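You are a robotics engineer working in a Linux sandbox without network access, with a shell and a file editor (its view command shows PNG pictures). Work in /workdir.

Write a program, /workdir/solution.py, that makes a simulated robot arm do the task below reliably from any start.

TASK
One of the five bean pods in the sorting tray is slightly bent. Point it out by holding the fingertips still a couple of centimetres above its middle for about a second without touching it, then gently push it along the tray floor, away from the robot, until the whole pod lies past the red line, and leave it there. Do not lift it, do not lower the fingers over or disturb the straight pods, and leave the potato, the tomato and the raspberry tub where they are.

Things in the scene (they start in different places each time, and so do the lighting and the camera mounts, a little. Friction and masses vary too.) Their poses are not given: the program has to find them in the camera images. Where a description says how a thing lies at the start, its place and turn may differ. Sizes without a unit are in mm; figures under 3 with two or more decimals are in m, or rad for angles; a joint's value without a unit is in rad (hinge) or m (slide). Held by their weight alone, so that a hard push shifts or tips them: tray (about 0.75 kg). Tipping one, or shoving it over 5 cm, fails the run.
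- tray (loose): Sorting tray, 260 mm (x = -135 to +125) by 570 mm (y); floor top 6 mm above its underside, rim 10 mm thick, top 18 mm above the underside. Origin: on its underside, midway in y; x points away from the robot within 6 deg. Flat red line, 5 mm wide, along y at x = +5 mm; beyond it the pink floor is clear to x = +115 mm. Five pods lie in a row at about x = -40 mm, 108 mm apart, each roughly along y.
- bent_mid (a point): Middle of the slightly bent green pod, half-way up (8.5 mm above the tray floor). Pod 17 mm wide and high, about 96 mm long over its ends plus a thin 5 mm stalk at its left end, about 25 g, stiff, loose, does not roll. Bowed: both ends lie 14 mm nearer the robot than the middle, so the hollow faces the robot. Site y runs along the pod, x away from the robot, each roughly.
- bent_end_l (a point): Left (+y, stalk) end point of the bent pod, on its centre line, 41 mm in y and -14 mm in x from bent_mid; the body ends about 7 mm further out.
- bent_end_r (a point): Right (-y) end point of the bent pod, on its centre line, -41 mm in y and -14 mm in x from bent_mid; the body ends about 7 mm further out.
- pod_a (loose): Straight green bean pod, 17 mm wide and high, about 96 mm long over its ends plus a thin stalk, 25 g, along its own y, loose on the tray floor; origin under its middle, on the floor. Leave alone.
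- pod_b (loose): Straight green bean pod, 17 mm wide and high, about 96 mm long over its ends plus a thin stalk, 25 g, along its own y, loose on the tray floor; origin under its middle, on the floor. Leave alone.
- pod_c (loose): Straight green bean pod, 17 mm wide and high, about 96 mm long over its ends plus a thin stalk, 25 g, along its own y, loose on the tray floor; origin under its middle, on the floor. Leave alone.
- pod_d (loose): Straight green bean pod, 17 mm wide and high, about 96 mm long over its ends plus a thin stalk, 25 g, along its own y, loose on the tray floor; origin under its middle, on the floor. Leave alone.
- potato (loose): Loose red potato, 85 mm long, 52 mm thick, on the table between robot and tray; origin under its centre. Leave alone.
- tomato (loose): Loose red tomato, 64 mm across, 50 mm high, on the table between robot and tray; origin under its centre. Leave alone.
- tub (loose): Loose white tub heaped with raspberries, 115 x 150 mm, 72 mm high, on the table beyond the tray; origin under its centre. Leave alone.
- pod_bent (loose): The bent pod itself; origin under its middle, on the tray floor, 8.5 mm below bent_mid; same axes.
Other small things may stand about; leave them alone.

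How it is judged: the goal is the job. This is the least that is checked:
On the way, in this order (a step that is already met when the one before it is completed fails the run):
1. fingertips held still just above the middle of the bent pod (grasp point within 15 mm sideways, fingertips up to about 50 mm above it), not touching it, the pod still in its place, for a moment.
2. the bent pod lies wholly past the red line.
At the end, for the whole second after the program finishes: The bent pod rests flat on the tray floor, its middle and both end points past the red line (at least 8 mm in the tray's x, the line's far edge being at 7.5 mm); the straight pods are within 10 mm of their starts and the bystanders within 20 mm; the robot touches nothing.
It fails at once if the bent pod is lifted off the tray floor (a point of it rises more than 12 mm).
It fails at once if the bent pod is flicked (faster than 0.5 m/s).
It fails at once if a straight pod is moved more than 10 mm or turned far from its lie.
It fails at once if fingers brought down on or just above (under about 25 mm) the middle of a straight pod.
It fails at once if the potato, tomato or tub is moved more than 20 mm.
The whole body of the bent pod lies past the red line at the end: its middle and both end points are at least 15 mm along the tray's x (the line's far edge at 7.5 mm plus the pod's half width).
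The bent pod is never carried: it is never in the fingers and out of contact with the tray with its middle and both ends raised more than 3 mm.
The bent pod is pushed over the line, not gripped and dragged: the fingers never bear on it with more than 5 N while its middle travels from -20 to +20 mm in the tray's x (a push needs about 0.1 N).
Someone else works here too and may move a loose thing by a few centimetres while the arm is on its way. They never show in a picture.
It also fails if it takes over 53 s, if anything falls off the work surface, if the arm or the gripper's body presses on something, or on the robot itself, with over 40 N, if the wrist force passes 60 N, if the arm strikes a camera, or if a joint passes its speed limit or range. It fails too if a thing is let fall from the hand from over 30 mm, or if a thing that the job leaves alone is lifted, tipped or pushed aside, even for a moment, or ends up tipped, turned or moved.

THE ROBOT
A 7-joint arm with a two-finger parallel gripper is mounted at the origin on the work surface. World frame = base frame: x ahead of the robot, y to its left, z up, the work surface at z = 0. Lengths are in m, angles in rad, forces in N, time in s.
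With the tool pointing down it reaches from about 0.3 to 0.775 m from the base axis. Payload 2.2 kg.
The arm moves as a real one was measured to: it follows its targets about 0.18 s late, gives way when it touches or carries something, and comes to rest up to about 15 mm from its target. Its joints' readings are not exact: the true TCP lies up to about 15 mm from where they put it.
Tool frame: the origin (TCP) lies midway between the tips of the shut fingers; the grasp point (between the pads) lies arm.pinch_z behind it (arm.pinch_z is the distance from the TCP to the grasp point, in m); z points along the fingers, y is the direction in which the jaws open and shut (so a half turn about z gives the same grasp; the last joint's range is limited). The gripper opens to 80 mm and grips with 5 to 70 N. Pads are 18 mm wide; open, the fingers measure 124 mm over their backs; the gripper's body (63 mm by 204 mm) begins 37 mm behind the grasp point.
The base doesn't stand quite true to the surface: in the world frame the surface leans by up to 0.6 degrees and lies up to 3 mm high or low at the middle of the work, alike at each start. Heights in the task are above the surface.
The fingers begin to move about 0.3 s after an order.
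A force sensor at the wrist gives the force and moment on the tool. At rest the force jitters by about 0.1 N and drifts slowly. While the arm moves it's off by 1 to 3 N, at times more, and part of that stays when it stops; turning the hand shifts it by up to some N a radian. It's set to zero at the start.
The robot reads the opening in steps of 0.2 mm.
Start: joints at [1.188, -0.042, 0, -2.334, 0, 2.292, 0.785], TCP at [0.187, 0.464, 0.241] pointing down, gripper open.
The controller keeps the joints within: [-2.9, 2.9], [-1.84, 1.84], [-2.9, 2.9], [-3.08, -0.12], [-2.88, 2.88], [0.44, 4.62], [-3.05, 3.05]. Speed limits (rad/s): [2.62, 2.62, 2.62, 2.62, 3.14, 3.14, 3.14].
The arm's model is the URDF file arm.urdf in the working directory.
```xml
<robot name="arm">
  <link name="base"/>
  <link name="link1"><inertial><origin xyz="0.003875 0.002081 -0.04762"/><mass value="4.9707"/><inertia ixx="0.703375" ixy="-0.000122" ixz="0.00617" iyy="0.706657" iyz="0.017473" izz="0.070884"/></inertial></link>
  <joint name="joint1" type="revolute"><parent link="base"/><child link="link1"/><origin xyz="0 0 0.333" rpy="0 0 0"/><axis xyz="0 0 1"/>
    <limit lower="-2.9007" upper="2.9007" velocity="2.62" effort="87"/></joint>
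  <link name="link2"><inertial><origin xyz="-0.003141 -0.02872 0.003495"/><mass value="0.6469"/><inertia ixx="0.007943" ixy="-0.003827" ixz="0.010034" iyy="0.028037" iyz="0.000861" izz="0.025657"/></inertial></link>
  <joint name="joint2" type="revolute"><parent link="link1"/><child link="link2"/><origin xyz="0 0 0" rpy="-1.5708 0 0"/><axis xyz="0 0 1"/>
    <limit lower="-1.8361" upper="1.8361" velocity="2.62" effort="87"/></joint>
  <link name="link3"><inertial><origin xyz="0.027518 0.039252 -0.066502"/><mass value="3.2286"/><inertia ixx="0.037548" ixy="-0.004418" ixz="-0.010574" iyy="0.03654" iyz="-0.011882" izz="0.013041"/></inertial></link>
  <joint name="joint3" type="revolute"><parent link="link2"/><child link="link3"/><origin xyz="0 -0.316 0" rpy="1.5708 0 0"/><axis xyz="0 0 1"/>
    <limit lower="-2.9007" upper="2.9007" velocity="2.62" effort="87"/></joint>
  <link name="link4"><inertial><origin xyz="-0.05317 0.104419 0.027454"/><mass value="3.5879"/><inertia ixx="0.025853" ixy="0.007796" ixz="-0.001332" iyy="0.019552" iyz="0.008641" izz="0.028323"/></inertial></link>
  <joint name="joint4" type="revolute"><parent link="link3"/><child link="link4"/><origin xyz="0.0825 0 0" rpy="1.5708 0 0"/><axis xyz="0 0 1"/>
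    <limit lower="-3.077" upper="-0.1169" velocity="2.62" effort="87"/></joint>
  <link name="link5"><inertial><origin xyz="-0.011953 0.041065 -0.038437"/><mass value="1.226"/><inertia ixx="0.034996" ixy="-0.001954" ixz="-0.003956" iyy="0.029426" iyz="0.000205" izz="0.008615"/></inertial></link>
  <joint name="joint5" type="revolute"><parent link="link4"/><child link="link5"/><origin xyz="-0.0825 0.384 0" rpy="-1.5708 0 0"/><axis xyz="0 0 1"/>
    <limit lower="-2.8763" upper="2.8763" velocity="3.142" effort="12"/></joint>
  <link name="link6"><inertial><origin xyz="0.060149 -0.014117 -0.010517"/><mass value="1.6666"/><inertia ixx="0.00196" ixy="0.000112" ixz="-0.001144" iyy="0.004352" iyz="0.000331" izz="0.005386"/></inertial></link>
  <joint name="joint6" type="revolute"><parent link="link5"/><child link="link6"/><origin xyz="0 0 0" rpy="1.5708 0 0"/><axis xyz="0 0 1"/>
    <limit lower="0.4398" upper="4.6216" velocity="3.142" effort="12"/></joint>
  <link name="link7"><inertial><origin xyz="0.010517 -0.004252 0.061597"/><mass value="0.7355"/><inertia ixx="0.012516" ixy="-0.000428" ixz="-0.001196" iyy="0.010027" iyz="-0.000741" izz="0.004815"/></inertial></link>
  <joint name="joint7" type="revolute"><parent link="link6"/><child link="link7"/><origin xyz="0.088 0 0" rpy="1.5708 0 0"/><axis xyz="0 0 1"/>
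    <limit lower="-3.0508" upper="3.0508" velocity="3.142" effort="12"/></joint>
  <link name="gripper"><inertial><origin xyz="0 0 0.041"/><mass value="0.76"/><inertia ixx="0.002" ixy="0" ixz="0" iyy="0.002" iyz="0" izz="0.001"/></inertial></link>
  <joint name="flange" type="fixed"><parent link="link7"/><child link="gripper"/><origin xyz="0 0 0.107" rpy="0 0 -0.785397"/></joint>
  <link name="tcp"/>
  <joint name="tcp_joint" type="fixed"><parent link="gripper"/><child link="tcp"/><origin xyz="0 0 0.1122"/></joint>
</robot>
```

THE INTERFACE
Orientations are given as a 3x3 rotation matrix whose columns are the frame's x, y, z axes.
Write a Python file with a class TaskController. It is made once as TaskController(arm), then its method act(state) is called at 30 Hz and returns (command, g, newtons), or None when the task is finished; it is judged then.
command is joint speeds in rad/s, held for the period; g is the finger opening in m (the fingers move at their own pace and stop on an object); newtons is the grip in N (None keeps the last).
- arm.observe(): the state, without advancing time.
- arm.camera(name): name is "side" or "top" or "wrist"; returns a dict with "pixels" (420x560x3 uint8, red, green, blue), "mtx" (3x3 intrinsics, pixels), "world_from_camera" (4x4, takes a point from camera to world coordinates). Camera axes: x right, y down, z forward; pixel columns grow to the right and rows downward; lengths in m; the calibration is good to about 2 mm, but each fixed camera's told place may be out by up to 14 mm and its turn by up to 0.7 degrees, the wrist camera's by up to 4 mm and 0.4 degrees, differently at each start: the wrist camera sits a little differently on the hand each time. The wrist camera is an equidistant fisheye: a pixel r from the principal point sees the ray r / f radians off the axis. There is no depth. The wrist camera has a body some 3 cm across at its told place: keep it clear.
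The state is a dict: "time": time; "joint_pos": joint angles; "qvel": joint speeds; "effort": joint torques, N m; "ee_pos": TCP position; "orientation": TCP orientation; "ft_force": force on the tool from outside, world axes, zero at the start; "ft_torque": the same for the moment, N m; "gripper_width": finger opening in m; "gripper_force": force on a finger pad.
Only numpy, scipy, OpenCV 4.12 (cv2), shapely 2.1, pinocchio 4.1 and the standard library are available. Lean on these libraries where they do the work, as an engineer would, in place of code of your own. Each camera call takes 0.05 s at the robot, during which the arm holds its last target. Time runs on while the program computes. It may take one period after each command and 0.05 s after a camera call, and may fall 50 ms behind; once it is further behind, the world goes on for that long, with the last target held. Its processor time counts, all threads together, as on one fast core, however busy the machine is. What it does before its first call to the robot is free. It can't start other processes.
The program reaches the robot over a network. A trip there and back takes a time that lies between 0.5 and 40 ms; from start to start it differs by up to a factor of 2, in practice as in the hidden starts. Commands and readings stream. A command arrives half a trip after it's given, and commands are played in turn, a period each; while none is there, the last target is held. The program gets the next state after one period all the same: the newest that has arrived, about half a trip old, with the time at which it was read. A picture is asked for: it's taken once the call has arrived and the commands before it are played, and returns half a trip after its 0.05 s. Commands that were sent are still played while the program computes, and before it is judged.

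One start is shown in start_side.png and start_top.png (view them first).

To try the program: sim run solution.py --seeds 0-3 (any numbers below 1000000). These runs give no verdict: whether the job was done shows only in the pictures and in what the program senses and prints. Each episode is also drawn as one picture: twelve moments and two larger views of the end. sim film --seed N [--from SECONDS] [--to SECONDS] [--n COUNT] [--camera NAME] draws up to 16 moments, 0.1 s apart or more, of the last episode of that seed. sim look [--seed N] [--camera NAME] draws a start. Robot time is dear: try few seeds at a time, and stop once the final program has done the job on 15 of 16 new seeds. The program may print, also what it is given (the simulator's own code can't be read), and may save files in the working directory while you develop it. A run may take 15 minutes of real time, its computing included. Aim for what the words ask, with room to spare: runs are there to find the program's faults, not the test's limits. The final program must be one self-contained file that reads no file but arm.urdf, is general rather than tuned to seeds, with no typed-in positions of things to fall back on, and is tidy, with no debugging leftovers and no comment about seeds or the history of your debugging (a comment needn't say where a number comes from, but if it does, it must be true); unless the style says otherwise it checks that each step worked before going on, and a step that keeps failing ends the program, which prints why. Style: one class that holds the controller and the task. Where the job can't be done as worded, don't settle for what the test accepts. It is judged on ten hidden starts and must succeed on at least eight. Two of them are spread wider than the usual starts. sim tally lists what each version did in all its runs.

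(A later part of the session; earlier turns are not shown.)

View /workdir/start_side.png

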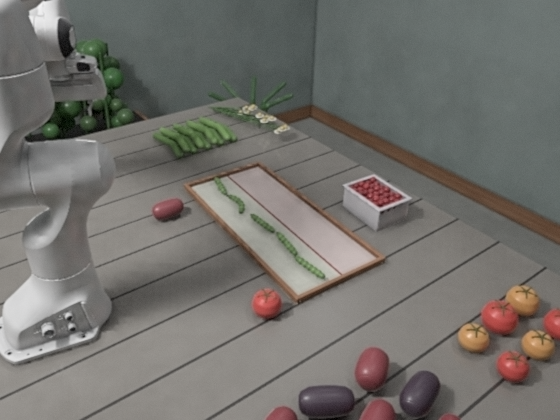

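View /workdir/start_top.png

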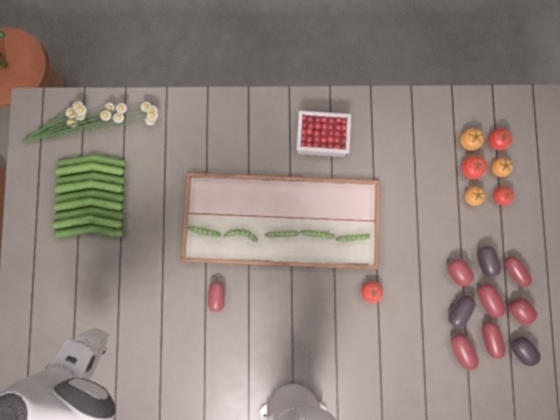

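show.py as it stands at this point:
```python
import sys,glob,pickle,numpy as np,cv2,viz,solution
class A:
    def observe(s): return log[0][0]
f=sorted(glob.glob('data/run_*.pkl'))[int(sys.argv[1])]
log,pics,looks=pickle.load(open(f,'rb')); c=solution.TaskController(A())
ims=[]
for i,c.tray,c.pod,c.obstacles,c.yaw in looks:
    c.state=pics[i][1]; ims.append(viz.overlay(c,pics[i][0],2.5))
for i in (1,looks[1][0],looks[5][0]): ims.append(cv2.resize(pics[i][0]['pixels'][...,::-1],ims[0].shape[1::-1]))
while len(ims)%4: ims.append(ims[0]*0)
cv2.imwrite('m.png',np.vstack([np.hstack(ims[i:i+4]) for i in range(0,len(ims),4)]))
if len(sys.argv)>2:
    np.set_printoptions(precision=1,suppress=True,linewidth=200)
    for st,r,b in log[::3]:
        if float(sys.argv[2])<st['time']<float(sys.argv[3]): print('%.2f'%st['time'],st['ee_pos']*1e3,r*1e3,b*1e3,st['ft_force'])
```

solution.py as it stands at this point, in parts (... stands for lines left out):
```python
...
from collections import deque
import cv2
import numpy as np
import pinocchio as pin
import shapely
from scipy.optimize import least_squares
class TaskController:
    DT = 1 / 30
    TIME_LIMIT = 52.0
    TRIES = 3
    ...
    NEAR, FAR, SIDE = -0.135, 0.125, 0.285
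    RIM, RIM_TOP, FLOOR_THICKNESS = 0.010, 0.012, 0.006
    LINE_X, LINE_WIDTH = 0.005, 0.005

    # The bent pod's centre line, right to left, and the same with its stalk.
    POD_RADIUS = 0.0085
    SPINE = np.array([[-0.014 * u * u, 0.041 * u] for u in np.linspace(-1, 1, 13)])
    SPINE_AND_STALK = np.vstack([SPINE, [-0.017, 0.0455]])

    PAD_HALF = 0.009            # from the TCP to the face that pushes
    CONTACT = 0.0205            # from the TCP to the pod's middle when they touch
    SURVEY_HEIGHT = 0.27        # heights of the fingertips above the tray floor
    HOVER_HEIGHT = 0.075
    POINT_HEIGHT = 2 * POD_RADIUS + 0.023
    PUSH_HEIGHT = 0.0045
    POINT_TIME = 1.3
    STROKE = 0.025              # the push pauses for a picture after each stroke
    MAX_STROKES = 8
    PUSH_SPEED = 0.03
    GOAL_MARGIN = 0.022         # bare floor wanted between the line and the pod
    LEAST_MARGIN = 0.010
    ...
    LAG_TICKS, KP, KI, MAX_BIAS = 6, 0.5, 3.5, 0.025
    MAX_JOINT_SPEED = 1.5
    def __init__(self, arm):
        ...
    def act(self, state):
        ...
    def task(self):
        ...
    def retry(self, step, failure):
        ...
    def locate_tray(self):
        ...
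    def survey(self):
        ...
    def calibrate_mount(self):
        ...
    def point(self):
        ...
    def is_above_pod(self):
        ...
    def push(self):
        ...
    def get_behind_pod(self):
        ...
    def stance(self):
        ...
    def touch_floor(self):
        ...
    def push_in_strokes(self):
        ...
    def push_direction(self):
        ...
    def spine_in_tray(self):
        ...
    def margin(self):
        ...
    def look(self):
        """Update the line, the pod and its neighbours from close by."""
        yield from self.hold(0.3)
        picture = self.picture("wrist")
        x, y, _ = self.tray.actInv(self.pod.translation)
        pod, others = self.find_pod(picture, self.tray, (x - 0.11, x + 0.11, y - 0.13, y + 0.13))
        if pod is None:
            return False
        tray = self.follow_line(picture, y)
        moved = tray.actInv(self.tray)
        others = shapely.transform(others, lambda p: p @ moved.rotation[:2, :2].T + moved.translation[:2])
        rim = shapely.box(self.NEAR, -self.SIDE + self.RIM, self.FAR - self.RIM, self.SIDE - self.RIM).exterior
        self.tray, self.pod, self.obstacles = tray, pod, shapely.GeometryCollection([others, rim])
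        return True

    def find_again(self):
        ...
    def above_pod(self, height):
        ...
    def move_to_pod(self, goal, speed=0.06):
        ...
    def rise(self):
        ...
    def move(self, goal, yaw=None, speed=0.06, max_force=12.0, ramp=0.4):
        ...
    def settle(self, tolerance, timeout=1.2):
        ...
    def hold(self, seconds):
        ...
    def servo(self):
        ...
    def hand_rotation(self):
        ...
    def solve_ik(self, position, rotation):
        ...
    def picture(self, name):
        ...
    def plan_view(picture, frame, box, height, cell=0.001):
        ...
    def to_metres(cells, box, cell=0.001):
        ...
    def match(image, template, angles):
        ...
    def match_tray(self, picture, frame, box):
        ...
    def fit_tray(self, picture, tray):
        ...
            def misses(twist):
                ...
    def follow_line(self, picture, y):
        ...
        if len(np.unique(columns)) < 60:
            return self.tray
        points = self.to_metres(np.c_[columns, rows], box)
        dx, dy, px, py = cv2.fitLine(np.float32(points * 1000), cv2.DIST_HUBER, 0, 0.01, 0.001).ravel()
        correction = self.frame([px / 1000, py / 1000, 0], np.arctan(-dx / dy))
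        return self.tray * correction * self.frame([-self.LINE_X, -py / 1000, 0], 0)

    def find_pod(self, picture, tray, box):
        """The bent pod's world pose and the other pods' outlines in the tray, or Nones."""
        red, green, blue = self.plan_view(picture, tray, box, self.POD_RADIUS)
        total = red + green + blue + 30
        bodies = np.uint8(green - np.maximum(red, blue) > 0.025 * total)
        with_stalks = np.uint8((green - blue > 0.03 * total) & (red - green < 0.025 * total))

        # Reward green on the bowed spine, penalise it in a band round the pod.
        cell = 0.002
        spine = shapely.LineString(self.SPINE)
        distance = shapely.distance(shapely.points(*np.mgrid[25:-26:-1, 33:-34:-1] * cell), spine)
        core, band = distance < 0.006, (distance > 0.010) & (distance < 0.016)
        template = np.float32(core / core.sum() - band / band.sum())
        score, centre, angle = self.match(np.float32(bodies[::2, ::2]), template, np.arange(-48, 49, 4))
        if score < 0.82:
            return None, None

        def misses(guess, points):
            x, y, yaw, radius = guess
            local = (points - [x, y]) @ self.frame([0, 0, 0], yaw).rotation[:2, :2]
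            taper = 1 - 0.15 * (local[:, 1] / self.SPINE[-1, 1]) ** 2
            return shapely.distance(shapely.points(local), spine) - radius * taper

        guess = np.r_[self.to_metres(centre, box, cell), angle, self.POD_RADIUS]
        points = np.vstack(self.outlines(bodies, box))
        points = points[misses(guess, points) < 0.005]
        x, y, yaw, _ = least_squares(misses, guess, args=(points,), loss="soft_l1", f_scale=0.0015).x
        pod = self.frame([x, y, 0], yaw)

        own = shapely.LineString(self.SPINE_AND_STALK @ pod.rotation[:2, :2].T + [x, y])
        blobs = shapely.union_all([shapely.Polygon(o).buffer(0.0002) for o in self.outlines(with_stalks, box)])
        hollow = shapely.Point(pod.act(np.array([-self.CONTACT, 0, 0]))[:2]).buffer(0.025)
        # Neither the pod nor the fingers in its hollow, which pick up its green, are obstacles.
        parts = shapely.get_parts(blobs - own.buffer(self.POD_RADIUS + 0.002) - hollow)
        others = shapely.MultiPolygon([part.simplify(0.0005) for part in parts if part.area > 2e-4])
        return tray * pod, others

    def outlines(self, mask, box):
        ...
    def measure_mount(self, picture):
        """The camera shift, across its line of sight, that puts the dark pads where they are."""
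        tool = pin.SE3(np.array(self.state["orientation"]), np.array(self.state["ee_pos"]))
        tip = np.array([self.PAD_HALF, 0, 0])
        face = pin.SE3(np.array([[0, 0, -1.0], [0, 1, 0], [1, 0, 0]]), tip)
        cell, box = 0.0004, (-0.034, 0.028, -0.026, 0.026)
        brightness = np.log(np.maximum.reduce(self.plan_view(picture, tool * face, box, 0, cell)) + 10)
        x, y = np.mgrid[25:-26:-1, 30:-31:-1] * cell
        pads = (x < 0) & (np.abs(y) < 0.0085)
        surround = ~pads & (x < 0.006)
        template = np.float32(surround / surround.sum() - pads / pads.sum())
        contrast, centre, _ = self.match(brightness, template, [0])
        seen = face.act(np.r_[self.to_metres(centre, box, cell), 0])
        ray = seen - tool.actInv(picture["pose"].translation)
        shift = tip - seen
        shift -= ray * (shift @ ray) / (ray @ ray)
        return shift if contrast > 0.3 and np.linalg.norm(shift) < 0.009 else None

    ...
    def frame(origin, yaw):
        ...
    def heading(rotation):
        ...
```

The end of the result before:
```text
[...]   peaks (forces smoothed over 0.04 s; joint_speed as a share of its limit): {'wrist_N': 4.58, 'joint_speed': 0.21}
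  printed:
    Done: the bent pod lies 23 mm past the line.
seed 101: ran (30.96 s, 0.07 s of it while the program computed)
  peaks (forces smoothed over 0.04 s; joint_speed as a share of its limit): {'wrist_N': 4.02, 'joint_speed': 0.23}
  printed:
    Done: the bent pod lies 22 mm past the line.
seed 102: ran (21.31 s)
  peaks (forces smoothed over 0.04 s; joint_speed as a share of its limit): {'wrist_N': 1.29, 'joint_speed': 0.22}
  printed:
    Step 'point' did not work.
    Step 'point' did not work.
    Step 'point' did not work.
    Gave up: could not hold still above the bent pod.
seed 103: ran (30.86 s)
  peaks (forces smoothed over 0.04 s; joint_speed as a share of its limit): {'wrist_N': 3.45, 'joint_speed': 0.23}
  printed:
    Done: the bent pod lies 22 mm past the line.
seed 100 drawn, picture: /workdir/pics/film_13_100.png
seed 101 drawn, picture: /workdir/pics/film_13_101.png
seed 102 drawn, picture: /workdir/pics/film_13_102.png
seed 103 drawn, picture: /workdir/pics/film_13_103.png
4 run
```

```bash
cd /workdir; cat solution.py tail.py > dev.py; sim run dev.py --seeds 102; sed -i 's/looks\[5\]\[0\]/looks[-1][0]/' show.py; python3 show.py -1 7 16
```

View /workdir/m.png

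```text
seed 102: ran (21.31 s)
  peaks (forces smoothed over 0.04 s; joint_speed as a share of its limit): {'wrist_N': 1.29, 'joint_speed': 0.22}
  printed:
    0.0 match_tray 0.73 [536.  38.   6.]
    3.6 match_tray 0.77 [539.2  13.9   6. ]
    3.6 fit (array([537.5,  18. ,   7.3]), array([-1.3, -1.9, -1.8]))
    7.2 mount 0.98 [6.1 1.6 5. ]
    7.5 look 0.98 pod [-33.9 112.4] 12.0 tcp [-1.8 -6.  80. ] clr 1.8 dir 0
    10.4 look FAIL 0.67
    11.8 look 0.98 pod [-33.9 113. ] 12.3 tcp [-5.1 -0.8 78.4] clr 1.6 dir 0
    Step 'point' did not work.
    14.5 look FAIL 0.71
    15.9 look 0.98 pod [-33.9 112.7] 11.9 tcp [-5.   0.1 78.5] clr 1.6 dir 0
    Step 'point' did not work.
    18.6 look FAIL 0.7
    20.0 look 0.98 pod [-34.1 113.3] 12.4 tcp [-4.9 -0.5 78.5] clr 1.6 dir 0
    Step 'point' did not work.
    Gave up: could not hold still above the bent pod.
seed 102 drawn, picture: /workdir/pics/film_14_102.png
1 run
7.10 [508.8 124.9  78.8] [507.  123.9  78.8] [-1.1 -4.4  6.8] [0.1 0.  0. ]
7.20 [508.7 124.8  78.8] [507.  123.9  78.8] [-1.1 -4.4  6.8] [ 0.1  0.1 -0.1]
7.35 [508.6 124.7  78.8] [507.  123.9  78.8] [-1.1 -4.4  6.8] [0.  0.2 0. ]
7.45 [508.6 124.7  78.8] [507.  123.9  78.8] [-1.1 -4.4  6.8] [0.1 0.2 0.1]
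7.55 [508.6 124.7  78.8] [507.  123.9  78.8] [-1.3 -4.5  6.8] [-0.   0.1  0.1]
7.70 [508.6 124.7  78.8] [507.1 124.   78.3] [-1.9 -4.7  6.8] [-0.   0.1  0.1]
7.80 [508.5 124.7  78.7] [507.2 124.5  75.4] [-2.4 -5.   6.8] [ 0.1 -0.  -0.1]
7.90 [507.9 124.6  78.4] [507.5 125.4  70.2] [-2.8 -5.2  6.8] [ 0.4  0.3 -0. ]
8.00 [506.7 124.3  77.5] [507.8 126.4  64.5] [-2.8 -5.3  6.4] [0.1 0.1 0.2]
8.10 [505.1 123.9  76.3] [508.2 127.4  58.8] [-2.2 -4.9  4.8] [-0.2  0.1 -0.3]
8.20 [504.6 123.7  73.3] [508.5 128.5  53.1] [-1.1 -4.1  1.9] [0.8 0.3 0.9]
8.30 [504.2 123.7  66.7] [508.8 129.5  47.3] [ 0.2 -2.9 -1.1] [0.4 0.8 0.7]
8.40 [503.1 123.7  57.1] [509.1 130.4  42.1] [ 1.9 -1.3 -3. ] [0.5 0.4 0.5]
8.50 [502.6 124.8  47.4] [509.3 130.9  39.3] [ 4.   0.4 -3.4] [-0.7 -0.5 -0.3]
8.60 [504.  127.1  40.1] [509.3 131.   38.8] [ 6.   1.7 -2.9] [-0.6 -0.2 -0.7]
8.70 [506.9 129.6  36.6] [509.3 131.   38.8] [ 7.2  2.4 -2. ] [-0.2  0.1 -0.3]
8.80 [509.9 131.2  36.4] [509.3 131.   38.8] [ 7.3  2.5 -1.1] [ 0.5 -0.  -0.4]
8.90 [511.6 131.7  37.2] [509.3 131.   38.8] [ 6.6  2.3 -0.5] [-0.1  0.4  0.4]
9.00 [511.7 131.7  37.4] [509.3 131.   38.8] [5.8 2.  0. ] [0.  0.2 0.2]
9.10 [511.7 131.7  37.3] [509.3 131.   38.8] [4.9 1.8 0.5] [0.  0.1 0.3]
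9.20 [511.7 131.7  37.3] [509.3 131.   38.8] [4.1 1.5 1. ] [-0.2 -0.1 -0.1]
9.30 [511.7 131.7  37.3] [509.3 131.   38.8] [3.2 1.2 1.5] [-0.2  0.1  0.3]
9.40 [511.7 131.7  37.3] [509.3 131.   38.8] [2.4 1.  2. ] [-0.   0.1  0. ]
9.50 [511.7 131.7  37.4] [509.3 131.   38.8] [1.5 0.7 2.5] [-0.2 -0.   0.1]
9.60 [511.7 131.7  37.4] [509.3 131.   38.8] [0.7 0.4 3. ] [-0.1  0.1  0.1]
9.70 [511.7 131.7  37.3] [509.3 131.   38.8] [-0.2  0.2  3.5] [-0.2  0.2  0.1]
9.80 [511.7 131.7  37.3] [509.3 131.   38.8] [-1.  -0.1  4. ] [-0.1  0.3  0. ]
9.90 [511.6 131.7  37.3] [509.3 131.   38.8] [-1.9 -0.4  4.5] [-0.2  0.   0.1]
10.00 [511.2 131.6  37. ] [509.3 131.   38.8] [-2.6 -0.6  5.1] [0.  0.2 0.1]
10.10 [510.6 131.4  36.9] [509.3 131.   38.8] [-2.8 -0.7  5.3] [-0.1  0.4 -0.1]
10.20 [510.2 131.3  37.2] [509.3 131.   38.8] [-2.8 -0.7  5.3] [-0.2  0.2 -0. ]
10.30 [510.  131.3  37.7] [509.3 131.   38.8] [-2.8 -0.7  5.3] [-0.   0.2 -0.1]
10.45 [509.9 131.3  38.1] [509.3 131.   38.8] [-2.9 -0.7  5.5] [-0.1  0.3  0.1]
10.55 [509.9 131.2  38.1] [509.3 131.   40.2] [-3.1 -0.8  5.7] [-0.   0.2 -0. ]
10.65 [509.9 131.3  38.1] [509.3 131.   45.2] [-3.3 -0.9  6. ] [-0.1  0.1  0.1]
10.75 [510.2 131.3  39. ] [509.3 131.   52.5] [-3.6 -1.   6.3] [ 0.3  0.5 -0.4]
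10.85 [511.2 131.6  42.1] [509.3 131.   60. ] [-4.1 -1.2  7.1] [ 0.2  0.1 -0.2]
10.95 [511.9 131.8  48.1] [509.3 131.   67.3] [-5.  -1.5  8.6] [ 0.2 -0.2 -0.3]
11.05 [511.8 131.7  56.8] [509.3 131.   72.3] [-5.9 -1.8 10. ] [-0.1  0.8  0.8]
11.15 [511.3 131.6  66.9] [509.3 131.   73.7] [-6.7 -2.  10.5] [0.5 0.9 0.9]
11.25 [510.4 131.4  75.4] [509.3 131.   73.8] [-7.1 -2.2  9.8] [-0.2  0.3  0.5]
11.35 [509.1 131.   79.5] [509.3 131.   73.8] [-7.2 -2.2  8.1] [0.4 0.4 1. ]
11.45 [507.2 130.6  79. ] [509.3 131.   73.8] [-7.  -2.2  6.7] [ 0.   0.4 -0.1]
11.55 [505.3 130.1  77.7] [509.3 131.   73.8] [-7.  -2.2  6.7] [ 0.2  0.2 -0.2]
11.65 [504.5 129.9  77.2] [509.3 131.   73.8] [-7.  -2.2  6.7] [-0.1  0.3 -0. ]
11.75 [504.4 129.8  77.1] [509.3 131.   73.8] [-6.4 -2.1  6.3] [ 0.1  0.3 -0. ]
11.91 [504.4 129.8  77.1] [509.3 131.   73.3] [-4.7 -1.7  5.1] [0.1 0.2 0. ]
12.01 [504.4 129.8  77.1] [509.3 131.   70.4] [-3.  -1.3  3.9] [0.1 0.3 0. ]
12.11 [504.3 129.8  76.9] [509.3 131.1  65. ] [-1.3 -0.9  2.7] [0.1 0.4 0.4]
12.21 [503.4 129.6  75. ] [509.3 131.2  59.2] [ 0.6 -0.4  1.2] [ 0.5 -0.1  0.3]
12.31 [502.7 129.4  70.7] [509.3 131.3  53.4] [ 2.9  0.2 -0.7] [-0.3  0.   0.2]
12.41 [503.7 129.7  64.1] [509.3 131.4  47.5] [ 5.   0.7 -2.5] [ 0.4 -0.1  0.2]
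12.51 [505.6 130.1  56. ] [509.3 131.5  42.2] [ 6.5  1.2 -3.7] [ 0.1 -0.1 -0. ]
12.61 [507.4 130.6  47.5] [509.3 131.5  39.3] [ 7.4  1.5 -4. ] [-0.3 -0.1  0.5]
12.71 [508.6 130.9  40.3] [509.3 131.5  38.8] [ 7.8  1.7 -3.6] [-0.3 -0.4 -0.6]
12.81 [509.3 131.1  36. ] [509.3 131.5  38.8] [ 7.9  1.9 -2.6] [-0.  -0.1 -0.3]
12.91 [509.9 131.3  35.2] [509.3 131.5  38.8] [ 7.7  2.  -1.3] [ 0.1 -0.1  0.2]
13.01 [511.  131.5  35.8] [509.3 131.5  38.8] [ 7.3  2.  -0.2] [ 0.1 -0.2 -0. ]
13.11 [511.6 131.7  36.2] [509.3 131.5  38.8] [6.5 2.  0.7] [ 0.1  0.1 -0. ]
13.21 [511.7 131.7  36.2] [509.3 131.5  38.8] [5.7 1.9 1.6] [0.  0.2 0.1]
13.31 [511.7 131.7  36.2] [509.3 131.5  38.8] [4.9 1.9 2.5] [-0.2  0.2  0. ]
13.41 [511.7 131.7  36.2] [509.3 131.5  38.8] [4.1 1.8 3.4] [-0.1  0.2 -0. ]
13.51 [511.7 131.7  36.3] [509.3 131.5  38.8] [3.2 1.8 4.3] [-0.   0.1 -0.2]
13.61 [511.8 131.9  36.6] [509.3 131.5  38.8] [2.4 1.7 5.1] [-0.2  0.2 -0.1]
13.71 [512.1 132.1  37.2] [509.3 131.5  38.8] [1.4 1.5 5.7] [-0.2  0.   0.1]
13.81 [512.5 132.3  37.9] [509.3 131.5  38.8] [0.4 1.3 6.1] [-0.3  0.   0. ]
13.91 [512.7 132.4  38.3] [509.3 131.5  38.8] [-0.8  1.   6.3] [-0.   0.1  0.2]
14.01 [512.6 132.4  38.5] [509.3 131.5  38.8] [-1.9  0.7  6.5] [0.3 0.2 0.1]
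14.11 [511.7 132.1  38.3] [509.3 131.5  38.8] [-2.9  0.4  6.6] [ 0.5  0.3 -0. ]
14.21 [510.6 131.9  38.2] [509.3 131.5  38.8] [-3.1  0.4  6.7] [ 0.1  0.1 -0.1]
14.31 [509.9 131.7  38.3] [509.3 131.5  38.8] [-3.1  0.4  6.7] [-0.   0.1 -0.2]
14.41 [509.5 131.6  38.6] [509.3 131.5  38.8] [-3.1  0.4  6.7] [-0.1  0.2 -0.1]
14.56 [509.5 131.6  38.9] [509.3 131.5  38.8] [-3.2  0.4  6.6] [ 0.1  0.3 -0.1]
14.66 [509.4 131.6  38.9] [509.3 131.5  40.2] [-3.2  0.4  6.6] [ 0.1  0.3 -0. ]
14.76 [509.5 131.6  38.9] [509.3 131.5  45.2] [-3.2  0.4  6.6] [-0.1  0.2  0. ]
14.86 [509.9 131.7  39.7] [509.3 131.5  52.5] [-3.4  0.4  6.7] [-0.1  0.  -0.3]
14.96 [511.3 132.   42.7] [509.3 131.5  60. ] [-3.9  0.2  7.3] [-0.  -0.2 -0.9]
15.06 [512.4 132.3  48.4] [509.3 131.5  67.3] [-4.8 -0.   8.6] [ 0.7  0.5 -0.5]
15.16 [512.4 132.3  56.7] [509.3 131.5  72.3] [-5.9 -0.3  9.9] [ 0.4  0.4 -0.8]
15.26 [511.7 132.1  66.6] [509.3 131.5  73.7] [-6.9 -0.5 10.5] [-0.5  0.4 -0. ]
15.36 [510.6 131.9  75.1] [509.3 131.5  73.8] [-7.5 -0.7 10. ] [-0.1 -0.3  1.3]
15.46 [509.2 131.5  79.4] [509.3 131.5  73.8] [-7.6 -0.7  8.3] [-0.3  0.3  0.8]
15.56 [507.4 131.1  79.2] [509.3 131.5  73.8] [-7.4 -0.6  6.9] [-0.  -0.1  0.3]
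15.66 [505.5 130.6  77.9] [509.3 131.5  73.8] [-7.4 -0.6  6.9] [ 0.2  0.2 -0.3]
15.76 [504.6 130.4  77.3] [509.3 131.5  73.8] [-7.4 -0.6  6.9] [-0.   0.4 -0.3]
15.86 [504.5 130.3  77.2] [509.3 131.5  73.8] [-6.8 -0.5  6.5] [0.1 0.1 0. ]
```

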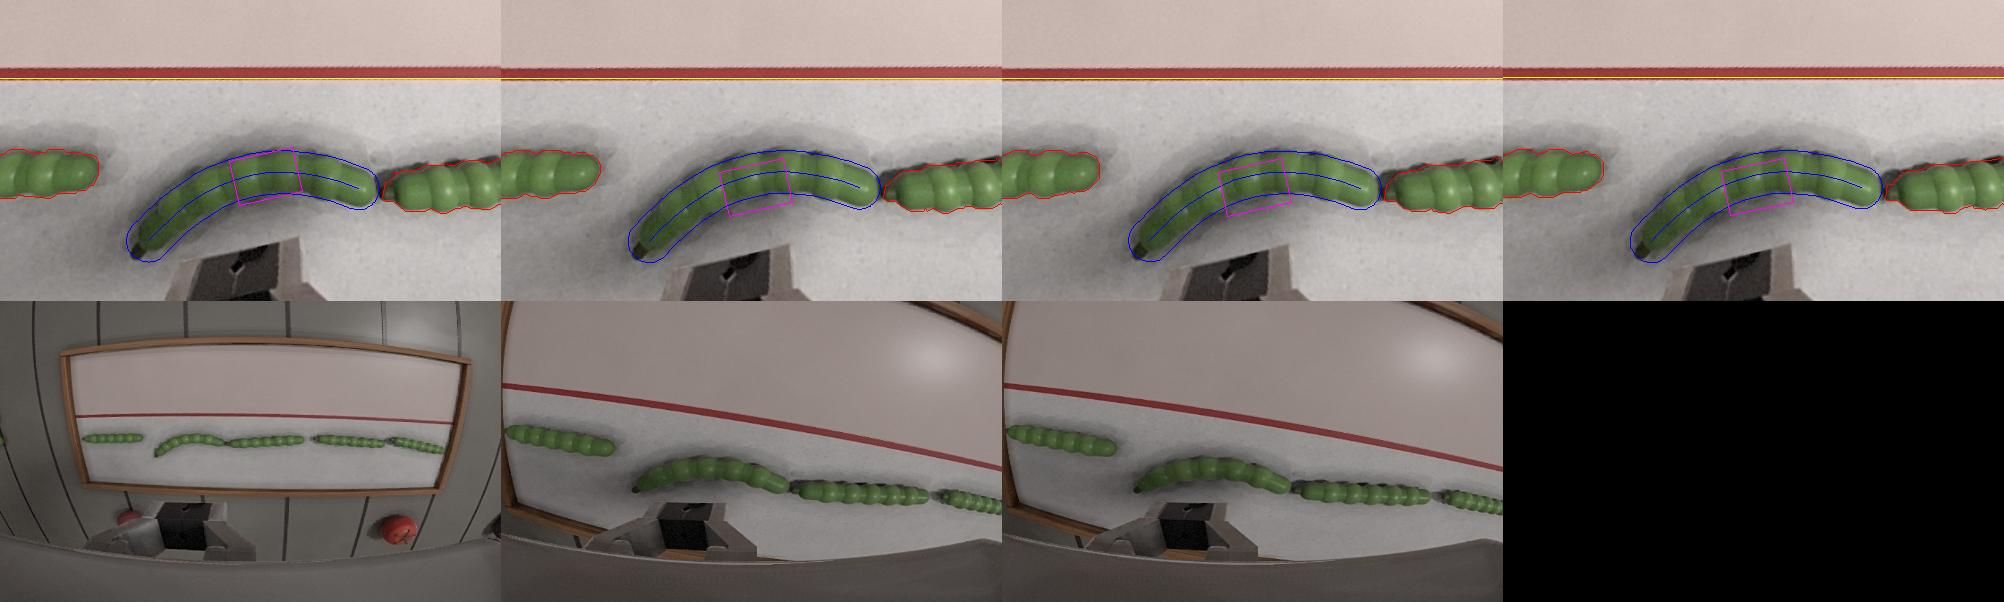

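```bash
cd /workdir; cat > off4.py <<'E'
import glob,pickle,numpy as np,cv2,solution,pinocchio as pin
class A:
    def observe(s): return log[0][0]
a=[];b=[]
for f in sorted(glob.glob('data/run_*.pkl')):
    log,pics,looks=pickle.load(open(f,'rb')); c=solution.TaskController(A())
    p,c.state=pics[2]
    tool=pin.SE3(c.state['orientation'],c.state['ee_pos']); face=pin.SE3(np.array([[0,0,-1.],[0,1,0],[1,0,0]]),np.array([.009,0,0]))
    im=np.uint8(np.clip(np.dstack(c.plan_view(p,tool*face,(-.034,.02,-.026,.026),0,.0002)[::-1])*1.5,0,255)).copy()
    cv2.line(im,(0,100),(260,100),(0,0,255));cv2.line(im,(130,0),(130,270),(0,0,255))
    sh=c.measure_mount(p); print(sh.round(4), tool.actInv(p['pose'].translation).round(4))
    a.append(np.vstack([im,np.uint8(np.clip(pics[4][0]['pixels'][160:380,80:341,::-1]*1.5,0,255))]))
a+= [a[0]*0]*(10-len(a))
cv2.imwrite('m.png',np.vstack([np.hstack(a[:5]),np.hstack(a[5:10])]))
E
python3 off4.py
```

View /workdir/m.png

```text
[ 0.0037 -0.001   0.0023] [ 0.0673  0.0241 -0.092 ]
[0.0034 0.0023 0.0031] [ 0.0673  0.0241 -0.092 ]
[ 0.0042 -0.0008  0.0028] [ 0.0673  0.0241 -0.092 ]
[-0.0005 -0.0002 -0.0004] [ 0.0673  0.0241 -0.092 ]
[ 0.0004 -0.0002  0.0002] [ 0.0673  0.0241 -0.092 ]
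[0.0025 0.0006 0.0019] [ 0.0673  0.0241 -0.092 ]
[0.0025 0.001  0.0019] [ 0.0673  0.0241 -0.092 ]
[ 0.0037 -0.001   0.0023] [ 0.0673  0.0241 -0.092 ]
[0.0061 0.0016 0.005 ] [ 0.0673  0.0241 -0.092 ]
```

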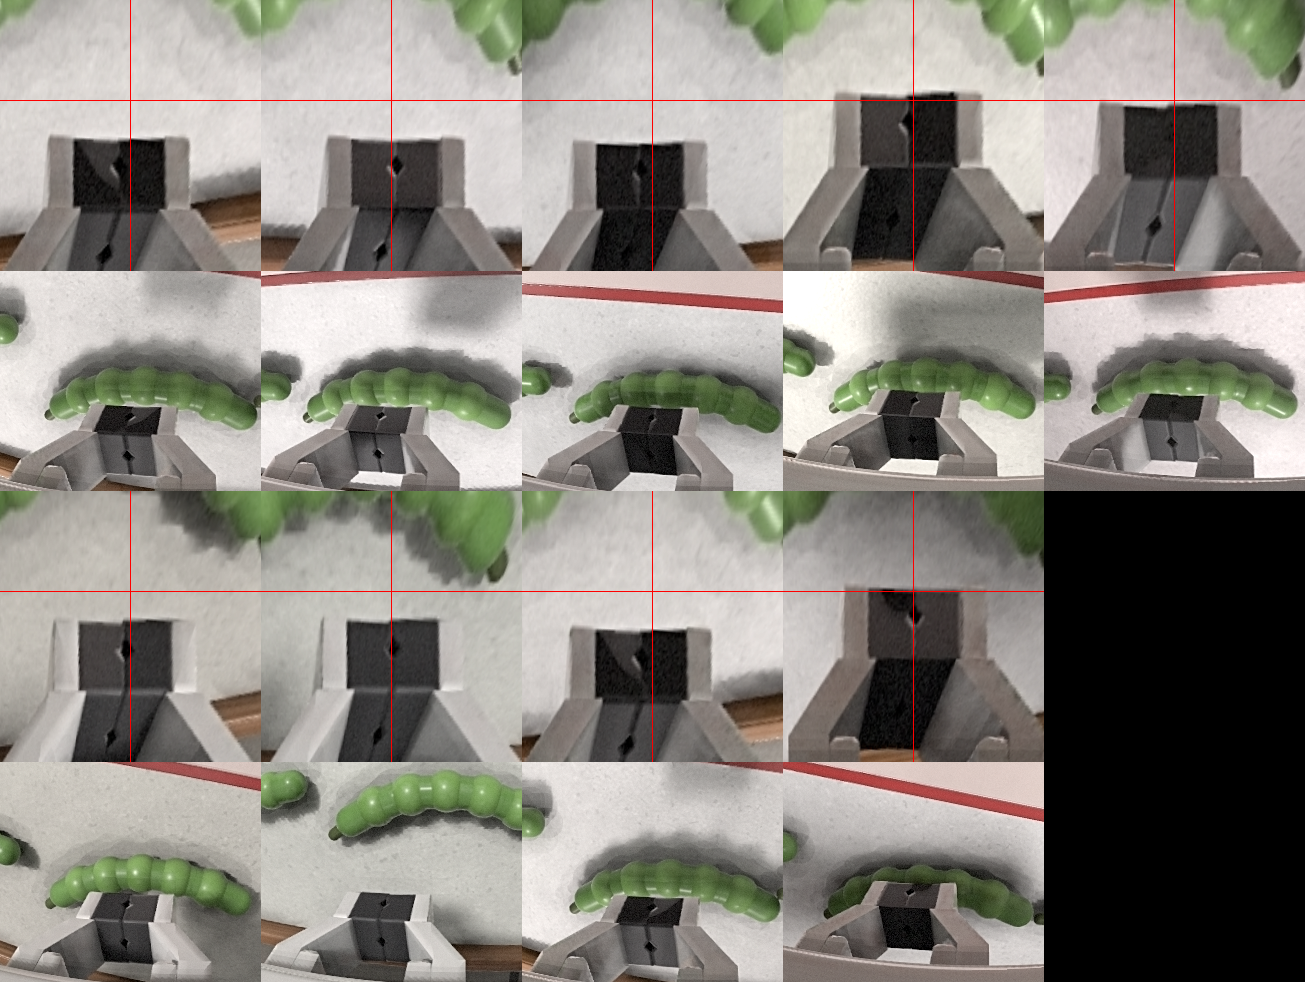

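```bash
cd /workdir; python3 - <<'E'
s=open('solution.py').read()
def rep(a,b):
    global s
    assert s.count(a)==1,a
    s=s.replace(a,b)
rep("        tip = np.array([self.PAD_HALF, 0, 0])\n","        tip = np.array([self.PAD_HALF, 0, -0.0035])     # the pads' lowest edge that shows\n")
rep("cell, box = 0.0004, (-0.034, 0.028, -0.026, 0.026)","cell, box = 0.0004, (-0.022, 0.022, -0.020, 0.020)")
rep("brightness = np.log(np.maximum.reduce(self.plan_view(picture, tool * face, box, 0, cell)) + 10)\n",
    "brightness = np.maximum.reduce(self.plan_view(picture, tool * face, box, 0, cell))\n        brightness /= np.percentile(brightness, 80)\n")
rep("contrast > 0.3 and np.linalg.norm(shift) < 0.009","contrast > 0.2 and np.linalg.norm(shift) < 0.007")
rep("CONTACT = 0.0205 ","CONTACT = 0.0185 ")
rep("def find_pod(self, picture, tray, box):","def find_pod(self, picture, tray, box, expected=None):")
rep('''        if score < 0.82:
''','''        middle = self.to_metres(centre, box, cell)

        # A straight pod also scores fairly well, so a match that is partly hidden by the
        # fingers counts only where the bent pod was last seen.
        in_place = expected is not None and np.linalg.norm(middle - expected) < 0.015
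        if score < (0.55 if in_place else 0.82):
''')
rep("np.r_[self.to_metres(centre, box, cell), angle, self.POD_RADIUS]","np.r_[middle, angle, self.POD_RADIUS]")
rep("(x - 0.11, x + 0.11, y - 0.13, y + 0.13))","(x - 0.11, x + 0.11, y - 0.13, y + 0.13), (x, y))")
open('solution.py','w').write(s)
E
sed -i 's/sh=c.measure_mount(p);/m=c.match; c.match=lambda *a:(print(round(m(*a)[0],2),end=" "),m(*a))[1]; sh=c.measure_mount(p);/' off4.py; python3 off4.py;  cat solution.py tail.py > dev.py; sim run dev.py --seeds 102; python3 show.py -1
```

View /workdir/m.png

```text
0.69 [ 0.0021 -0.0016  0.001 ] [ 0.0673  0.0241 -0.092 ]
0.58 [0.0018 0.0016 0.0017] [ 0.0673  0.0241 -0.092 ]
0.74 [ 0.0024 -0.0015  0.0013] [ 0.0673  0.0241 -0.092 ]
0.65 [-0.0021 -0.0009 -0.0015] [ 0.0673  0.0241 -0.092 ]
0.66 [-0.0011 -0.0016 -0.0011] [ 0.0673  0.0241 -0.092 ]
0.63 [0.0011 0.     0.0008] [ 0.0673  0.0241 -0.092 ]
0.67 [0.0009 0.0004 0.0007] [ 0.0673  0.0241 -0.092 ]
0.69 [ 0.0021 -0.0016  0.001 ] [ 0.0673  0.0241 -0.092 ]
0.59 [-0.0017 -0.0011 -0.0013] [ 0.0673  0.0241 -0.092 ]
seed 102: ran (33.6 s, 0.16 s of it while the program computed)
  peaks (forces smoothed over 0.04 s; joint_speed as a share of its limit): {'wrist_N': 5.89, 'joint_speed': 0.28}
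  printed:
    0.0 match_tray 0.73 [536.  38.   6.]
    3.6 match_tray 0.77 [539.2  13.9   6. ]
    3.6 fit (array([537.5,  18. ,   7.3]), array([-1.3, -1.9, -1.8]))
    7.2 mount 0.59 [-1.7 -1.1 -1.3]
    7.5 look 0.98 pod [-33.9 112.5] 12.1 tcp [ 5.9 -8.8 73.7] clr 1.6 dir 0
    10.3 look 0.97 pod [-33.7 113.4] 11.6 tcp [ 1.2 -0.5 38.5] clr 1.7 dir 0
    11.9 look 0.97 pod [-33.8 113.7] 11.8 tcp [ 1.2 -0.9 38.5] clr 1.6 dir 0
    14.6 look 0.98 pod [-34.7 115.7] 12.3 tcp [-33.2   0.3  41.8] clr 1.7 dir 8
    18.8 touch True dz 4.6
    19.1 look 0.95 pod [-32.9 115.5] 12.3 tcp [-21.5   0.8   4.1] clr 1.8 dir 6
    21.9 look 0.96 pod [ -9.4 117.2] 11.6 tcp [-18.1  -0.2   4.1] clr 4.8 dir 4
    23.6 look 0.97 pod [ 15.3 115.8] 11.6 tcp [-18.2  -1.5   4. ] clr 7.6 dir -6
    25.4 look 0.96 pod [ 39.1 116. ] 11.6 tcp [-18.   -1.9   4.1] clr 22.9 dir -0
    27.2 look 0.98 pod [ 62.3 116.9] 12.2 tcp [-17.7  -2.9   4. ] clr 42.9 dir -0
    27.2 push z 3.7..5.7 F [0.9 0.6 0.6]
    29.8 look 0.98 pod [ 64.5 115.9] 12.4 tcp [-32.   -1.9  76.1] clr 40.6 dir -0
    Done: the bent pod lies 22 mm past the line.
        [537.4  18.2   7.3] [-33.7 104.8] [-217.6  -37.6 -110.7  -32.5    0.9  -36.   214.2  -33.8]
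        [535.5  18.8   8.4] [ 66.  109.6] [-217.7  -37.6 -110.4  -32.4    1.2  -36.   214.4  -33.8]
seed 102 drawn, picture: /workdir/pics/film_15_102.png
1 run
```

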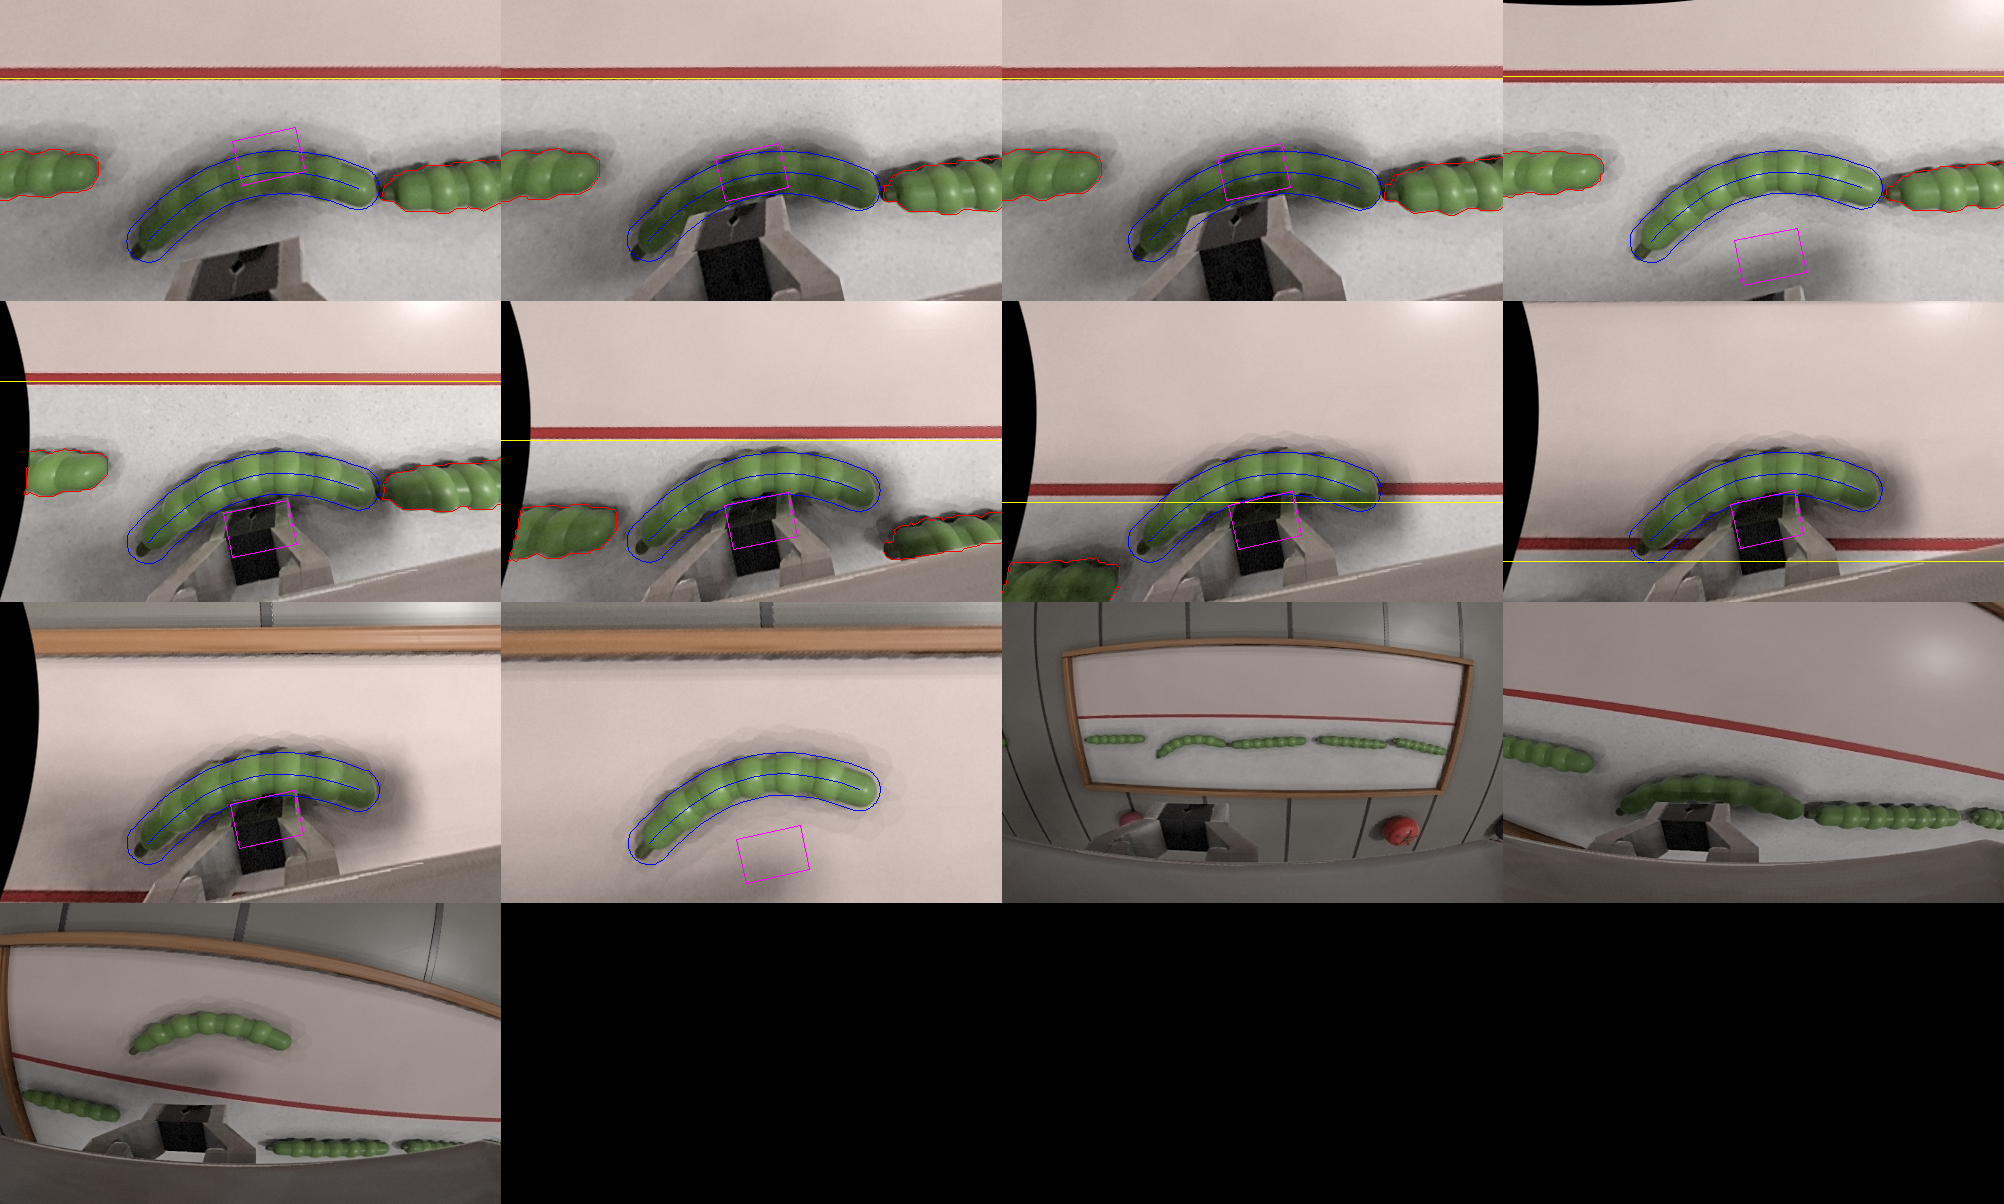

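```bash
cd /workdir; sed -i 's/(np.abs(y) < 0.0085)/(np.abs(y) < 0.0093)/' solution.py; python3 off4.py; awk 'length>120' solution.py; sim run solution.py --seeds 200-207
```

```text
0.73 [ 0.002  -0.0012  0.0011] [ 0.0673  0.0241 -0.092 ]
0.59 [0.0018 0.002  0.0018] [ 0.0673  0.0241 -0.092 ]
0.74 [ 0.0024 -0.0011  0.0014] [ 0.0673  0.0241 -0.092 ]
0.69 [-0.002  -0.0016 -0.0016] [ 0.0673  0.0241 -0.092 ]
0.71 [-0.0011 -0.0012 -0.001 ] [ 0.0673  0.0241 -0.092 ]
0.66 [ 0.0012 -0.0003  0.0007] [ 0.0673  0.0241 -0.092 ]
0.7 [0.0008 0.0007 0.0008] [ 0.0673  0.0241 -0.092 ]
0.73 [ 0.002  -0.0012  0.0011] [ 0.0673  0.0241 -0.092 ]
0.6 [-0.0018 -0.0003 -0.0012] [ 0.0673  0.0241 -0.092 ]
0.6 [-0.0018 -0.0003 -0.0012] [ 0.0673  0.0241 -0.092 ]
seed 200: ran (32.34 s)
  peaks (forces smoothed over 0.04 s; joint_speed as a share of its limit): {'wrist_N': 3.93, 'joint_speed': 0.22}
  printed:
    Done: the bent pod lies 22 mm past the line.
seed 201: ran (30.86 s)
  peaks (forces smoothed over 0.04 s; joint_speed as a share of its limit): {'wrist_N': 2.57, 'joint_speed': 0.22}
  printed:
    Done: the bent pod lies 21 mm past the line.
seed 202: ran (32.19 s)
  peaks (forces smoothed over 0.04 s; joint_speed as a share of its limit): {'wrist_N': 5.0, 'joint_speed': 0.25}
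  printed:
    Done: the bent pod lies 22 mm past the line.
seed 203: ran (30.49 s)
  peaks (forces smoothed over 0.04 s; joint_speed as a share of its limit): {'wrist_N': 2.82, 'joint_speed': 0.21}
  printed:
    Done: the bent pod lies 21 mm past the line.
seed 204: ran (31.02 s)
  peaks (forces smoothed over 0.04 s; joint_speed as a share of its limit): {'wrist_N': 1.82, 'joint_speed': 0.24}
  printed:
    Done: the bent pod lies 21 mm past the line.
seed 205: ran (31.96 s)
  peaks (forces smoothed over 0.04 s; joint_speed as a share of its limit): {'wrist_N': 3.7, 'joint_speed': 0.25}
  printed:
    Done: the bent pod lies 22 mm past the line.
seed 206: ran (31.52 s)
  peaks (forces smoothed over 0.04 s; joint_speed as a share of its limit): {'wrist_N': 2.39, 'joint_speed': 0.23}
  printed:
    Done: the bent pod lies 23 mm past the line.
seed 207: ran (33.01 s)
  peaks (forces smoothed over 0.04 s; joint_speed as a share of its limit): {'wrist_N': 4.42, 'joint_speed': 0.23}
  printed:
    Done: the bent pod lies 23 mm past the line.
seed 200 drawn, picture: /workdir/pics/film_23_200.png
seed 201 drawn, picture: /workdir/pics/film_23_201.png
seed 202 drawn, picture: /workdir/pics/film_23_202.png
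seed 203 drawn, picture: /workdir/pics/film_23_203.png
seed 204 drawn, picture: /workdir/pics/film_23_204.png
seed 205 drawn, picture: /workdir/pics/film_23_205.png
seed 206 drawn, picture: /workdir/pics/film_23_206.png
seed 207 drawn, picture: /workdir/pics/film_23_207.png
8 run
```

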